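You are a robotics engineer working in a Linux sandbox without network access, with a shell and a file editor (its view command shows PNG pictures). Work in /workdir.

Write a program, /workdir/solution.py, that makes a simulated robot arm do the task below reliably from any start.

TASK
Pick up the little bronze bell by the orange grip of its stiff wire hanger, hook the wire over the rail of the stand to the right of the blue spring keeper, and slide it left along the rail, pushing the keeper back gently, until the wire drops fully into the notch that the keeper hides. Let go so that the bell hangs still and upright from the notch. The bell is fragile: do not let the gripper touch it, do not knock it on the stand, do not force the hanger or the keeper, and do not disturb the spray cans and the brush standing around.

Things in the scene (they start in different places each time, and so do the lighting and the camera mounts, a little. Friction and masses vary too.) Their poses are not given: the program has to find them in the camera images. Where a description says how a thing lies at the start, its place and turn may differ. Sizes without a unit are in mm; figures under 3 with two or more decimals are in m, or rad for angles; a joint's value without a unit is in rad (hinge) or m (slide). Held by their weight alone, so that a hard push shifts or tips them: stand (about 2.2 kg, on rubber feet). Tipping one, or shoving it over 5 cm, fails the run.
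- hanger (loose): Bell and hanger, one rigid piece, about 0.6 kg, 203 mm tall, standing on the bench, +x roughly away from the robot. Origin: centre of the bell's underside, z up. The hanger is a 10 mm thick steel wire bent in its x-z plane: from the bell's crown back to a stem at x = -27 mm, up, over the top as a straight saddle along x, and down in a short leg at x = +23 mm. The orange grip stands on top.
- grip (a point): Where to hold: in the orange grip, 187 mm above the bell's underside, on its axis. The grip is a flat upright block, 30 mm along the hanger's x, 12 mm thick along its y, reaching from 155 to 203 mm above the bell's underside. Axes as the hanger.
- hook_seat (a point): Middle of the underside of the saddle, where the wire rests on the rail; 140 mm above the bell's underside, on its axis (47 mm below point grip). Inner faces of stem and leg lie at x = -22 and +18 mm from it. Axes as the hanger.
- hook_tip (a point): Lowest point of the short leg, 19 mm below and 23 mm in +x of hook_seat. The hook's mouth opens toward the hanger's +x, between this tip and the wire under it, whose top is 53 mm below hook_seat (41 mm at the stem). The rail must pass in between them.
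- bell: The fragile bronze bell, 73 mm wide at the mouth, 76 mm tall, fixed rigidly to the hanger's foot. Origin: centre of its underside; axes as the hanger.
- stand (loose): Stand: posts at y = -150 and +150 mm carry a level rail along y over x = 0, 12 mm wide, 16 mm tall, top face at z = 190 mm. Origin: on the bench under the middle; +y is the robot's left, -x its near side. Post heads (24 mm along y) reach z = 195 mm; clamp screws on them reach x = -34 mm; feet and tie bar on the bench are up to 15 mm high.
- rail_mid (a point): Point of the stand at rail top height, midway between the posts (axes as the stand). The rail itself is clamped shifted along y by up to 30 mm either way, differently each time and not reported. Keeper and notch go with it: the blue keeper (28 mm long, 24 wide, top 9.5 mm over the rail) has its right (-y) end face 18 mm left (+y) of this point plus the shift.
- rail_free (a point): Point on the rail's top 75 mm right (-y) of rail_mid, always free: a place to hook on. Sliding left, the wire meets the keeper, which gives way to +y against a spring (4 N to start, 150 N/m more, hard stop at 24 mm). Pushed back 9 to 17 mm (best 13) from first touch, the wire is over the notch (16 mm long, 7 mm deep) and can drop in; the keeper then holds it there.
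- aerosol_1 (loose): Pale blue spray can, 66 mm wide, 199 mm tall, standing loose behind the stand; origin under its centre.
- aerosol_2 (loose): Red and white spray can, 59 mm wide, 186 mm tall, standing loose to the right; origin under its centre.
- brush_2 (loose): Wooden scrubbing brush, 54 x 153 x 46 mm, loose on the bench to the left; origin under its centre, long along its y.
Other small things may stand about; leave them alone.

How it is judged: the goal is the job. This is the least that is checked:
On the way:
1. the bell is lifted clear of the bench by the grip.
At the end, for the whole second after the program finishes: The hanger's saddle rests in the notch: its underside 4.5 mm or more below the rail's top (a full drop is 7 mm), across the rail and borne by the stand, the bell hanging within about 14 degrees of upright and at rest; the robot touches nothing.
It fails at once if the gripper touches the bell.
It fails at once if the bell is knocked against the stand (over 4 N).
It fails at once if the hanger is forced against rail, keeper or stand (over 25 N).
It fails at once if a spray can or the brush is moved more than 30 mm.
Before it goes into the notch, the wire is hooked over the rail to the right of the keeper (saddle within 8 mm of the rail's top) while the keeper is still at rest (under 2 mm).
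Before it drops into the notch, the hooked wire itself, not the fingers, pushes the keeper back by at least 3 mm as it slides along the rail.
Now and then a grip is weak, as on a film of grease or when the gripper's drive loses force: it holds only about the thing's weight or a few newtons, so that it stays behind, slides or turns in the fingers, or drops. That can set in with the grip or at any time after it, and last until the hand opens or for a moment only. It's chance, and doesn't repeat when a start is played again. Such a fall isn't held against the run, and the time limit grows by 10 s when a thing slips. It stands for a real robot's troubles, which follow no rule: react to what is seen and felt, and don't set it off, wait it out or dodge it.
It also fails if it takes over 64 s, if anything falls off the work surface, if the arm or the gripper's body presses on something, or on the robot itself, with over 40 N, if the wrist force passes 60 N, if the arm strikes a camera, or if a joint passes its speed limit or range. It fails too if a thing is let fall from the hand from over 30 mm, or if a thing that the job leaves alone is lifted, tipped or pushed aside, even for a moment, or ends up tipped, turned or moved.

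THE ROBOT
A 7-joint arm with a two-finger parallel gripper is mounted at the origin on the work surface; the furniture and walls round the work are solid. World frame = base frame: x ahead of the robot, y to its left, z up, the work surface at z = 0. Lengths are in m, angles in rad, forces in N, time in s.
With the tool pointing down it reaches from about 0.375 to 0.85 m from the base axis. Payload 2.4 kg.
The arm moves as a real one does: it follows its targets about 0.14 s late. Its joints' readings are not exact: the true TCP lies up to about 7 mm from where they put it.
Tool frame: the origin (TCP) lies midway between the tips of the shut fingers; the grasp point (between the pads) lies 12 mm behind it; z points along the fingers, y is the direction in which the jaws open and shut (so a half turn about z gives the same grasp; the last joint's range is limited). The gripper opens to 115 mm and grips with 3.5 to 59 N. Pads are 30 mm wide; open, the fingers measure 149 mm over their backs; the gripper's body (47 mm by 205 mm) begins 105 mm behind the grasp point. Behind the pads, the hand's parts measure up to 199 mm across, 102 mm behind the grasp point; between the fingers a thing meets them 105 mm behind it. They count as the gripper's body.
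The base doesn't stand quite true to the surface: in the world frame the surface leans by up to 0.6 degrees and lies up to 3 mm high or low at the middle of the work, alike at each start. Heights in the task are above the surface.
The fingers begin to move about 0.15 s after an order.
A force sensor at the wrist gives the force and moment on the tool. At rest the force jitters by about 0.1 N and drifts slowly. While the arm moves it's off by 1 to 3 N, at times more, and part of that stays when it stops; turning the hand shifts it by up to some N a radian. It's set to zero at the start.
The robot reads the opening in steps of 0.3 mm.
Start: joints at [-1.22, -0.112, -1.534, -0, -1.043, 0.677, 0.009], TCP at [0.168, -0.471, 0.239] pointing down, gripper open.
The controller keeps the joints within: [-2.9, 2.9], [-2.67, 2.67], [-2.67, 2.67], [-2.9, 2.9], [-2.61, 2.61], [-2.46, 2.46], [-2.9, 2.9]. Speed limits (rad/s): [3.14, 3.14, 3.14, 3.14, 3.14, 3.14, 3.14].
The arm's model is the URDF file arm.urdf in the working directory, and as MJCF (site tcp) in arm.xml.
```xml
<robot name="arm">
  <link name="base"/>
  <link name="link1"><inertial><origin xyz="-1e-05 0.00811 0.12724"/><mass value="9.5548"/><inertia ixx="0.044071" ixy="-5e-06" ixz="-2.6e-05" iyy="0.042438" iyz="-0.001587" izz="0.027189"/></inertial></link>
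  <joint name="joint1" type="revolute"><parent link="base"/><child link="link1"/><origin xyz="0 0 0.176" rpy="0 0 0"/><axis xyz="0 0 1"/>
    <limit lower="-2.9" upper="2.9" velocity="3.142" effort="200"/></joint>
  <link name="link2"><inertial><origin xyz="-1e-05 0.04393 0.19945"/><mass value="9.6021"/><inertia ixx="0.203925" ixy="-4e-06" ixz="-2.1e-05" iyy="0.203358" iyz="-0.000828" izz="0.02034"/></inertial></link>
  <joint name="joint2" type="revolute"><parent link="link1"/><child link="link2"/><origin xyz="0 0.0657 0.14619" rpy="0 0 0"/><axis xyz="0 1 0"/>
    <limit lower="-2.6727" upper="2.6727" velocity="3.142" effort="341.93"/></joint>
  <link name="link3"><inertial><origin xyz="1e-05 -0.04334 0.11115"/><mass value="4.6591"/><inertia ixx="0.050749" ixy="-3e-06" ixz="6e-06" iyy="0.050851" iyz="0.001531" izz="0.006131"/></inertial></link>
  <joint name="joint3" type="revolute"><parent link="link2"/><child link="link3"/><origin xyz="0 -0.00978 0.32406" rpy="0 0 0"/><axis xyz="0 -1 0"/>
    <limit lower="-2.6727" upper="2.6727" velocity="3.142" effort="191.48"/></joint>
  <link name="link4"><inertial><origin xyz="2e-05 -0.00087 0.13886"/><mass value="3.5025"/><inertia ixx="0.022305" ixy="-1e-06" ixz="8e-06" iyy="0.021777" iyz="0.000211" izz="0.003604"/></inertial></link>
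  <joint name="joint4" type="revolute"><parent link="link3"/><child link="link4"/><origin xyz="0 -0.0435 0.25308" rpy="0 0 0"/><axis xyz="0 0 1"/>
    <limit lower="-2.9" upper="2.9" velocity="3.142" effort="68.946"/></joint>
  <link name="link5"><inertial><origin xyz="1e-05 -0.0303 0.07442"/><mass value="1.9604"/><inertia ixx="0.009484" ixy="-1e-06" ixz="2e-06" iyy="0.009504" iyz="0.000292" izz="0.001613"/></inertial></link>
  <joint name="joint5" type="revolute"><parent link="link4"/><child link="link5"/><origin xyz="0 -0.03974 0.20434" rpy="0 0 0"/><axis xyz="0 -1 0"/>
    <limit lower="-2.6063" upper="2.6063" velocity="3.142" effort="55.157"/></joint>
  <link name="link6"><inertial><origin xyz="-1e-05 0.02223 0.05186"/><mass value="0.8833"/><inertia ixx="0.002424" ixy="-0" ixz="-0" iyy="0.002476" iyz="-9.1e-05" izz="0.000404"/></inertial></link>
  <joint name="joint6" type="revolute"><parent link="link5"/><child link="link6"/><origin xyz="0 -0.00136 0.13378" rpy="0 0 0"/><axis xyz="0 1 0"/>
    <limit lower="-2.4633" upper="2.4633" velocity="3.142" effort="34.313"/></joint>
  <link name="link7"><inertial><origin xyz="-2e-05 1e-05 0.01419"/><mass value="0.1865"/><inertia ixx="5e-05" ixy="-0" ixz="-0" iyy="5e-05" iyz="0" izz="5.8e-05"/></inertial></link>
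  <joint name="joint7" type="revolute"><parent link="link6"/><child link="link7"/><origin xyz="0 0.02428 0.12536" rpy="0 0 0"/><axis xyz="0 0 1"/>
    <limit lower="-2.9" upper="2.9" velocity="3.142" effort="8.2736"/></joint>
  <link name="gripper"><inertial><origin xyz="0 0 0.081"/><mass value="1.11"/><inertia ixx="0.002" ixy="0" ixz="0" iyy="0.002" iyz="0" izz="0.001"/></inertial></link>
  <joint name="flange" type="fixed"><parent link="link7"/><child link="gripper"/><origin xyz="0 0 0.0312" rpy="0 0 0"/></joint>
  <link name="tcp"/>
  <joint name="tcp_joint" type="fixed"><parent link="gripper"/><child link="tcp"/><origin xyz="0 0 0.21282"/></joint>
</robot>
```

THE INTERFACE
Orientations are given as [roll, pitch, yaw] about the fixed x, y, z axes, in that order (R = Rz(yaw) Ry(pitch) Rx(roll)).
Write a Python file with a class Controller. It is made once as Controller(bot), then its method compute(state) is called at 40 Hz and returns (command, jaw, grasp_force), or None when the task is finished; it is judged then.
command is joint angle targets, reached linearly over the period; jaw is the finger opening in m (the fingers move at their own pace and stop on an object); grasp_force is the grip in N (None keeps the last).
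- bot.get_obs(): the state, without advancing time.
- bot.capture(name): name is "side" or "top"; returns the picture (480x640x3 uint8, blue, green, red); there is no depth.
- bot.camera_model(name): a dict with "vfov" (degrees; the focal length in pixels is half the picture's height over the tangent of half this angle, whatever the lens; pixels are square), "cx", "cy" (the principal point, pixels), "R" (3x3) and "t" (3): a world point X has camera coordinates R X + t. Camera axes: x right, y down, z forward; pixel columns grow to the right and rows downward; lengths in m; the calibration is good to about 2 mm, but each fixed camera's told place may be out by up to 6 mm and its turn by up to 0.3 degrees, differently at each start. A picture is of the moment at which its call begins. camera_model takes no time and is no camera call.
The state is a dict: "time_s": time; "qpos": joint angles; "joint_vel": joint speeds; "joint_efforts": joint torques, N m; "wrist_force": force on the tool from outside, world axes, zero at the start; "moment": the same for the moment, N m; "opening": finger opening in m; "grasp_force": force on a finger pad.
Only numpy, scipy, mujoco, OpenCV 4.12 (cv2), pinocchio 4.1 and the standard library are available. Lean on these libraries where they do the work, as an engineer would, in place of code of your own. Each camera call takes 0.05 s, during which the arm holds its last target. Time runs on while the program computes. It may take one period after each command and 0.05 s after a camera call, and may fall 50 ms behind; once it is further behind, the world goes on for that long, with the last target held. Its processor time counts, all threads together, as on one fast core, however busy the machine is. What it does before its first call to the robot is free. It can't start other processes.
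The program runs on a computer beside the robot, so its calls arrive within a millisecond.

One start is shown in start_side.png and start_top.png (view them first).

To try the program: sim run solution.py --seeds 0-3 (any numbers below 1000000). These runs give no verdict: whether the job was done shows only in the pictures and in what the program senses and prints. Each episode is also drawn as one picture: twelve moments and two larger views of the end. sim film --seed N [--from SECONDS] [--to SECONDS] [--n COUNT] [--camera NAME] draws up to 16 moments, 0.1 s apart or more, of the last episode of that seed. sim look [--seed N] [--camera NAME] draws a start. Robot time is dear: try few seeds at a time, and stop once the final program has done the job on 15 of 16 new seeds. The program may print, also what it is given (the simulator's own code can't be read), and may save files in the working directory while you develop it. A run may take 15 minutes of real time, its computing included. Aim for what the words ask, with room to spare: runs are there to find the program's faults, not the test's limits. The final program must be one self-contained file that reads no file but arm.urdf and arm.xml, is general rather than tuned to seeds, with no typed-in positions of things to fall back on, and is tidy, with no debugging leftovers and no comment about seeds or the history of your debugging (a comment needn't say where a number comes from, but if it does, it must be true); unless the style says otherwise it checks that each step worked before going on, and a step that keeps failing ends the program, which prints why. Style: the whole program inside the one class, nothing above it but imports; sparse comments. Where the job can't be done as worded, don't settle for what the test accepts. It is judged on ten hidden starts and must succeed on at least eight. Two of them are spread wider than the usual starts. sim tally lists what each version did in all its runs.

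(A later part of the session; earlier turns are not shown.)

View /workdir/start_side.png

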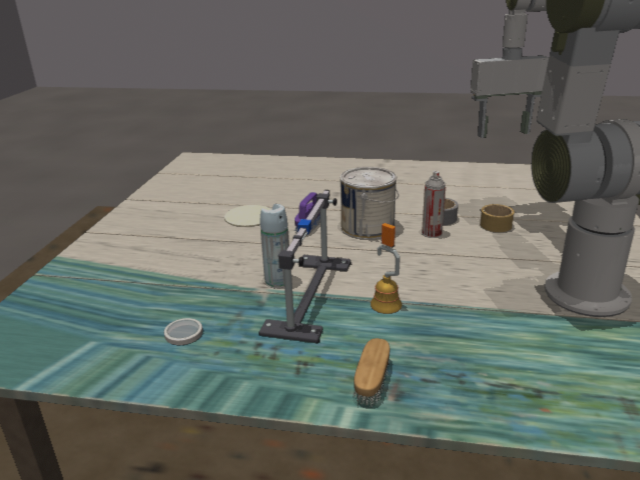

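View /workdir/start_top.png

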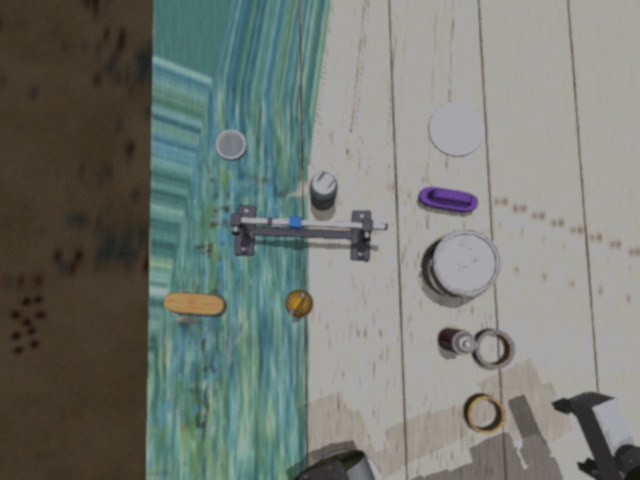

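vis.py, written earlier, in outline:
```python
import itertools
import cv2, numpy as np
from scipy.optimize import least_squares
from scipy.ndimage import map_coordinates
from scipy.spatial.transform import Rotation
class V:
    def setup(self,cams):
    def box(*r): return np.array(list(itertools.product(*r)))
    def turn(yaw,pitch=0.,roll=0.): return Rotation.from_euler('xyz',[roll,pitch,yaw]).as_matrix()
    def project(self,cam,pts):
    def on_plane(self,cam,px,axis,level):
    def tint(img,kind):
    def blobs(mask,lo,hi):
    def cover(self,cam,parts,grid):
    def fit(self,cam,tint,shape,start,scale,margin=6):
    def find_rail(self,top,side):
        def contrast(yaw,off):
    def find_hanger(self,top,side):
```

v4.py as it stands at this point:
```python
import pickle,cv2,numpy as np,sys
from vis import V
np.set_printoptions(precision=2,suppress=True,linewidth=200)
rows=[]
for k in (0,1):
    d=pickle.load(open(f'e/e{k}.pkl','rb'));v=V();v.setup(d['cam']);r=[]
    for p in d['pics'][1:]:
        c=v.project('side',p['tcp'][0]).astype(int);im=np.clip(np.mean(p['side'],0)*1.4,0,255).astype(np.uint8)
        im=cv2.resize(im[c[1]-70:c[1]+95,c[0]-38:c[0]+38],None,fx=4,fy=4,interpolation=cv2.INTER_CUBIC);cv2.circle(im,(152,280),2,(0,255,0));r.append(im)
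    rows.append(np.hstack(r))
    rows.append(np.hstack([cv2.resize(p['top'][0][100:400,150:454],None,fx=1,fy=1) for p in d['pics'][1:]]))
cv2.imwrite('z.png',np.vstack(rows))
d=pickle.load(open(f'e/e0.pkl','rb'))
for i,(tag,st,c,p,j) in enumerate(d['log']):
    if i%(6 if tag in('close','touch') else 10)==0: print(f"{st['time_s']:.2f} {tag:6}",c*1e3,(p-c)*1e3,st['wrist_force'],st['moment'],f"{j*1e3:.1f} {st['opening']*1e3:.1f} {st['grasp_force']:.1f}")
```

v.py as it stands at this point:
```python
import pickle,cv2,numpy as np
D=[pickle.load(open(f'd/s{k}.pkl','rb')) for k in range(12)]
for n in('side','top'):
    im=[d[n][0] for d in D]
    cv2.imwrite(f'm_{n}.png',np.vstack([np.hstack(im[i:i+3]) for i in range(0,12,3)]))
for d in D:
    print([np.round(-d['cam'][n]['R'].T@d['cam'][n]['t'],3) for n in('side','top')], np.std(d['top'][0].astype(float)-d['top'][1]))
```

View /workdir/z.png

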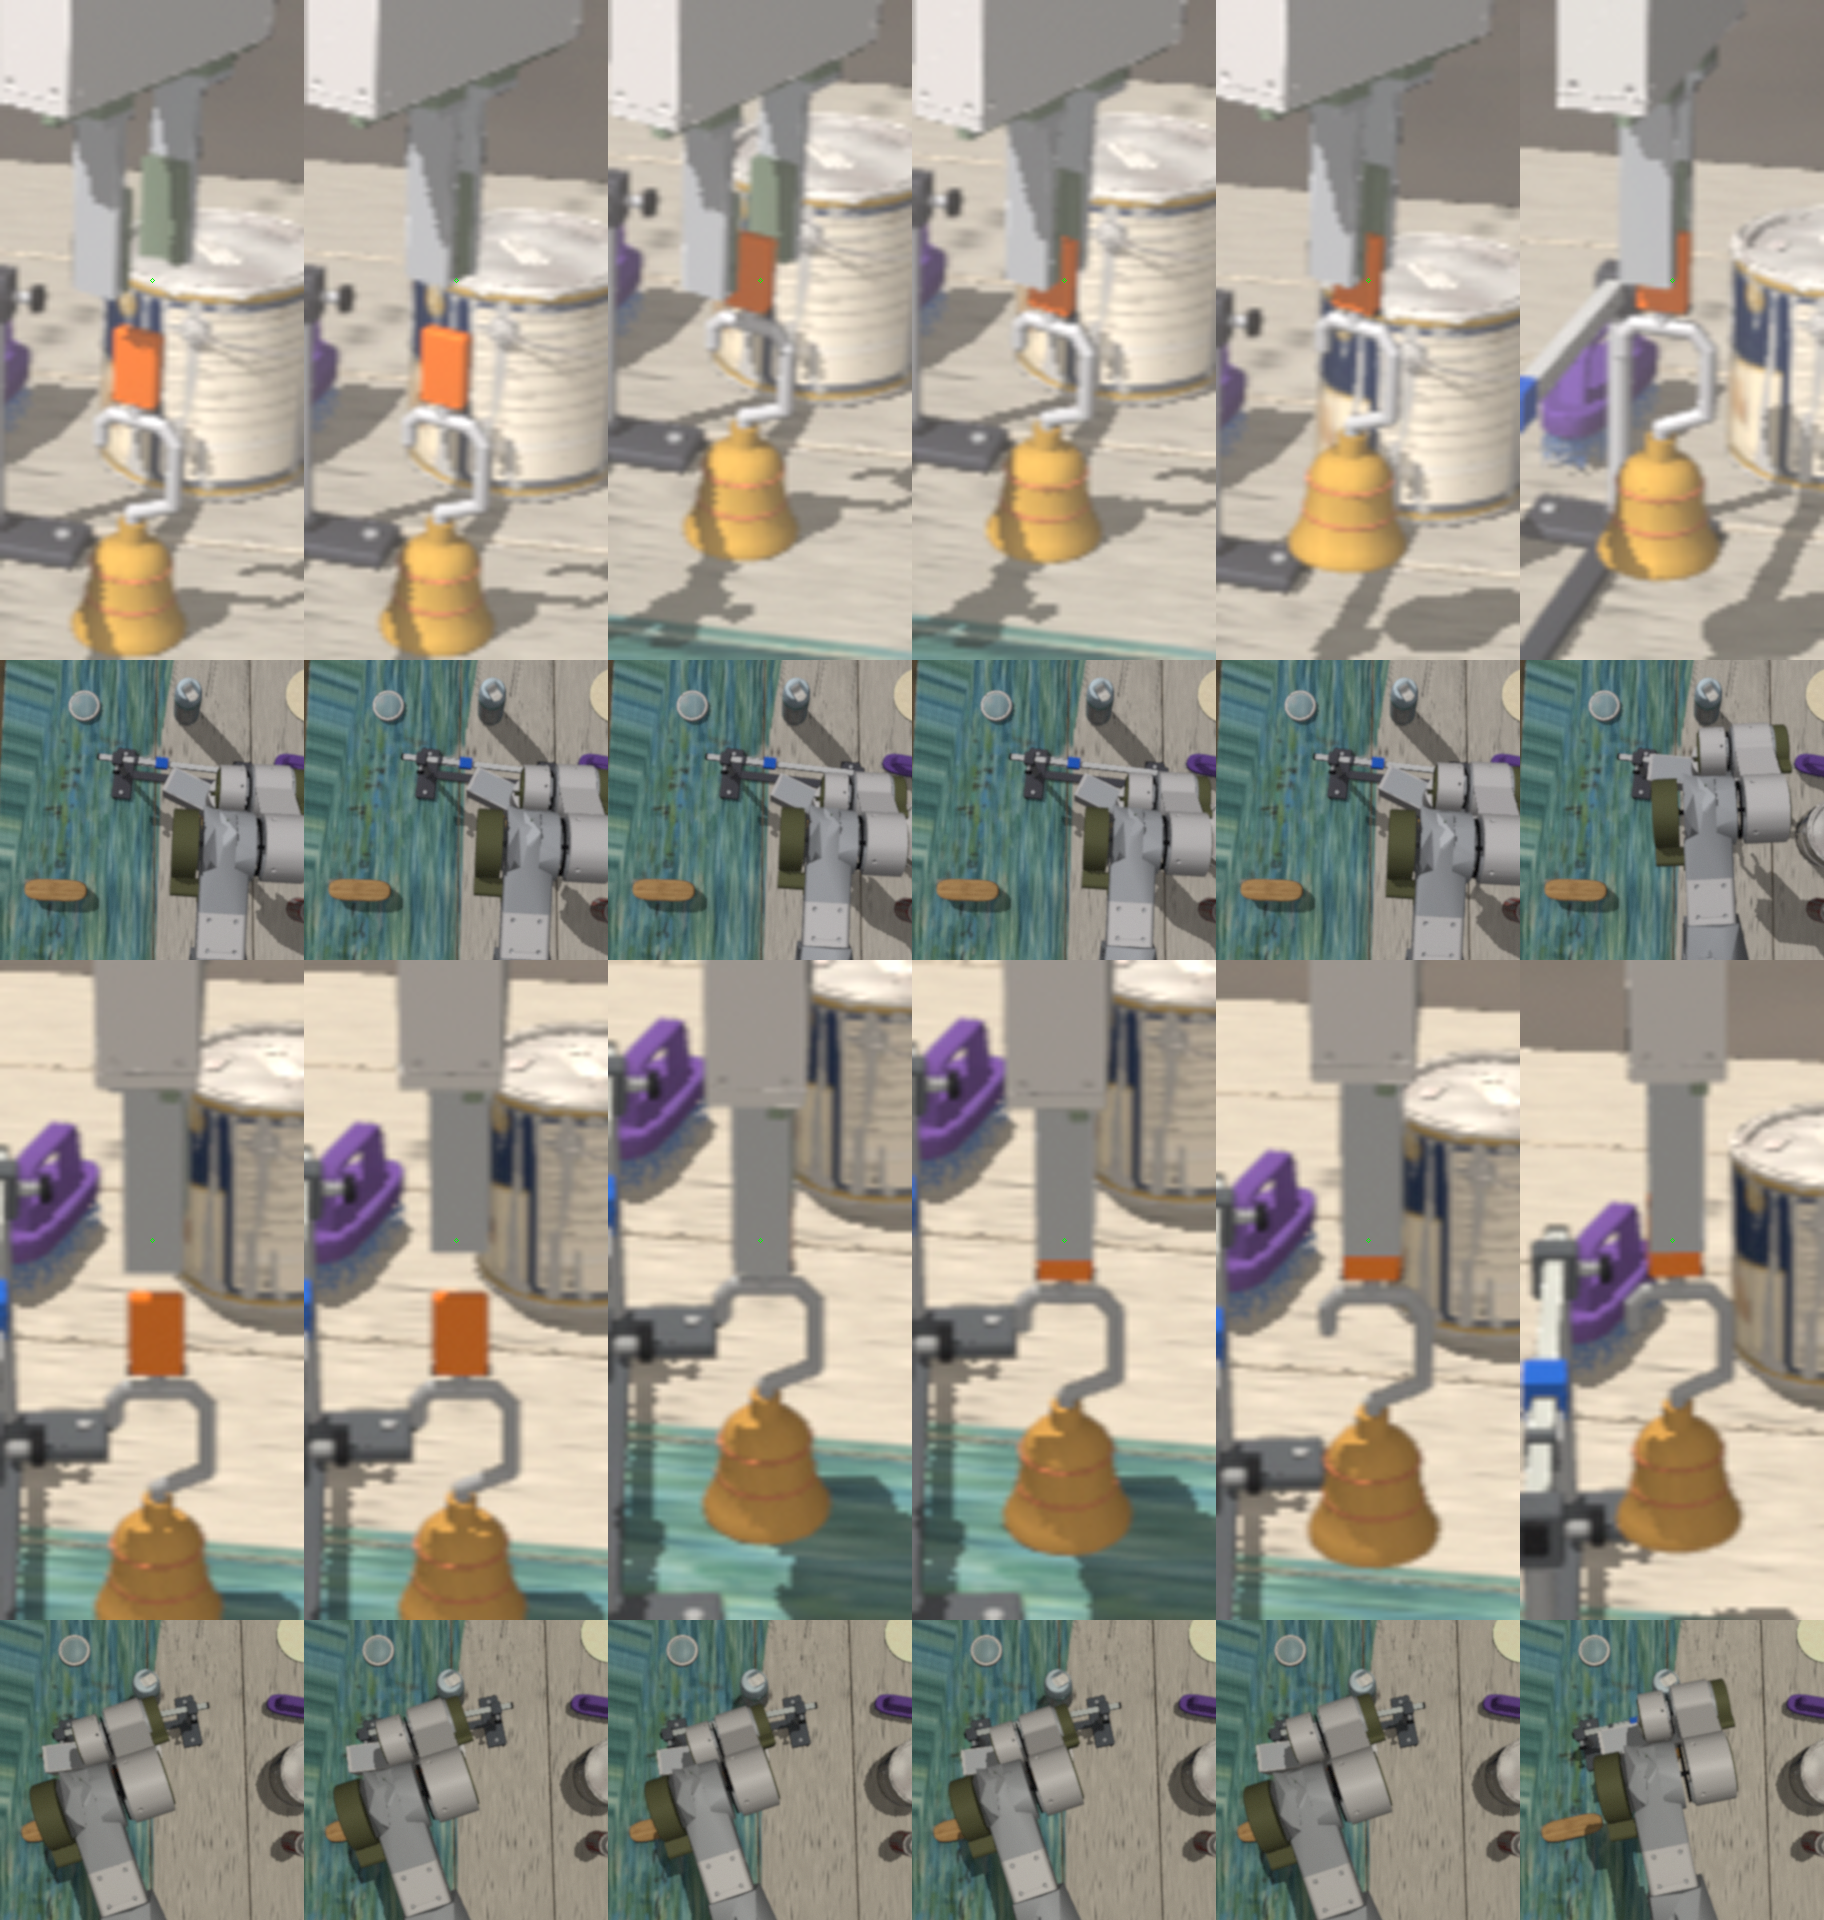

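```bash
cd /workdir; cat > v5.py <<'E'
import pickle,cv2,numpy as np
from vis import *
np.set_printoptions(precision=1,suppress=True,linewidth=200)
class W(V):
    def hand(s,img,bg,tcp,yaw):
        R=s.turn(yaw)
        parts=[s.box((-.015,.015),(-.0175,.0175),(0,.12))@R.T+tcp, s.box((-.0235,.0235),(-.1025,.1025),(.117,.19))@R.T+tcp]
        pts,nor,wt=[],[],[]
        for i,part in enumerate(parts):
            uv=s.project('side',part);uv=uv[cv2.convexHull(uv.astype(np.float32),returnPoints=False)[:,0]]
            for a,b in zip(uv,np.roll(uv,-1,0)):
                L=np.linalg.norm(b-a);p=np.linspace(a,b,int(L)+2)[1:-1]
                if i==0: p=p[s.cover('side',parts[1:],p)<.01]
                else: p=p[p[:,1]>s.project('side',tcp+[0,0,.16])[1]]
                pts.append(p);nor.append(np.tile([(a-b)[1]/L,(b-a)[0]/L],(len(p),1)));wt.append(np.full(len(p),1 if i==0 else .4))
        pts,nor,wt=np.vstack(pts),np.vstack(nor),np.concatenate(wt)
        sh=np.mgrid[-13:13.1:.5,-13:13.1:.5].reshape(2,-1).T
        def edge(im):
            a,b=[cv2.remap(im,(pts[None]+sh[:,None]+k*nor).astype(np.float32),None,cv2.INTER_LINEAR) for k in(-.8,.8)]
            return np.abs(a-b).mean(2)
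        e=np.minimum(edge(img),edge(img-bg));sc=(e/(e+.06))@wt/wt.sum()
        i=sc.argmax();far=np.linalg.norm(sh-sh[i],axis=1)>3
        return sh[i],sc[i],sc[far].max(),pts
if __name__=='__main__':
  import time
  r=[]
  for k in (0,1):
    d=pickle.load(open(f'e/e{k}.pkl','rb'));v=W();v.setup(d['cam'])
    f=lambda p:np.mean(p['side'],0).astype(np.float32)/255
    for p in [d['pics'][i] for i in (2,4,6)]:
        tcp,R=p['tcp'];t=time.time()
        sh,a,b,pts=v.hand(f(p),f(d['pics'][0]),tcp,np.arctan2(-R[0,1],R[1,1]));print(sh,a,b,time.time()-t)
        c=v.project('side',tcp).astype(int)-[55,90];im=np.clip(f(p)*350,0,255).astype(np.uint8)
        im=cv2.resize(im[c[1]:c[1]+110,c[0]:c[0]+110],None,fx=6,fy=6,interpolation=cv2.INTER_CUBIC)
        for q in pts: cv2.circle(im,tuple(((q+sh-c+.5)*6).astype(int)),1,(0,255,0))
        r.append(im)
  cv2.imwrite('z.png',np.vstack([np.hstack(r[:3]),np.hstack(r[3:])]))
  for k,px in((0,(296,162)),(1,(304,162)),(5,(285,159)),(7,(302,170))):
    d=pickle.load(open(f'd/s{k}.pkl','rb'));v=V();v.setup(d['cam'])
    top,side=[np.mean(d[n][:2],0).astype(np.float32)/255 for n in('top','side')]
    K,yaw,*_=v.find_rail(top,side);print((v.on_plane('top',px,2,.19)-K)@v.turn(yaw)*1e3)
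E
OMP_NUM_THREADS=1 python v5.py
```

View /workdir/z.png

```text
[-4.5 -6. ] 0.40624138232717505 0.3826973549932589 0.11797475814819336
[-4. -6.] 0.4273533538276596 0.38896303913422997 0.0823371410369873
[-5.5 -2. ] 0.4324140339874616 0.41340808761299325 0.07297563552856445
[ 0.5 -2. ] 0.5352999787612618 0.4991409076575583 0.0853724479675293
[ 0.  -0.5] 0.4892331678768168 0.46705228843368873 0.06882905960083008
[ 0. -1.] 0.5623749733683817 0.5385742322370684 0.07197761535644531
[ 76.8 -82.1  -0. ]
[ 91.  -35.1  -0. ]
[94.8  8.3  0. ]
[102.6 -69.4  -0. ]
```

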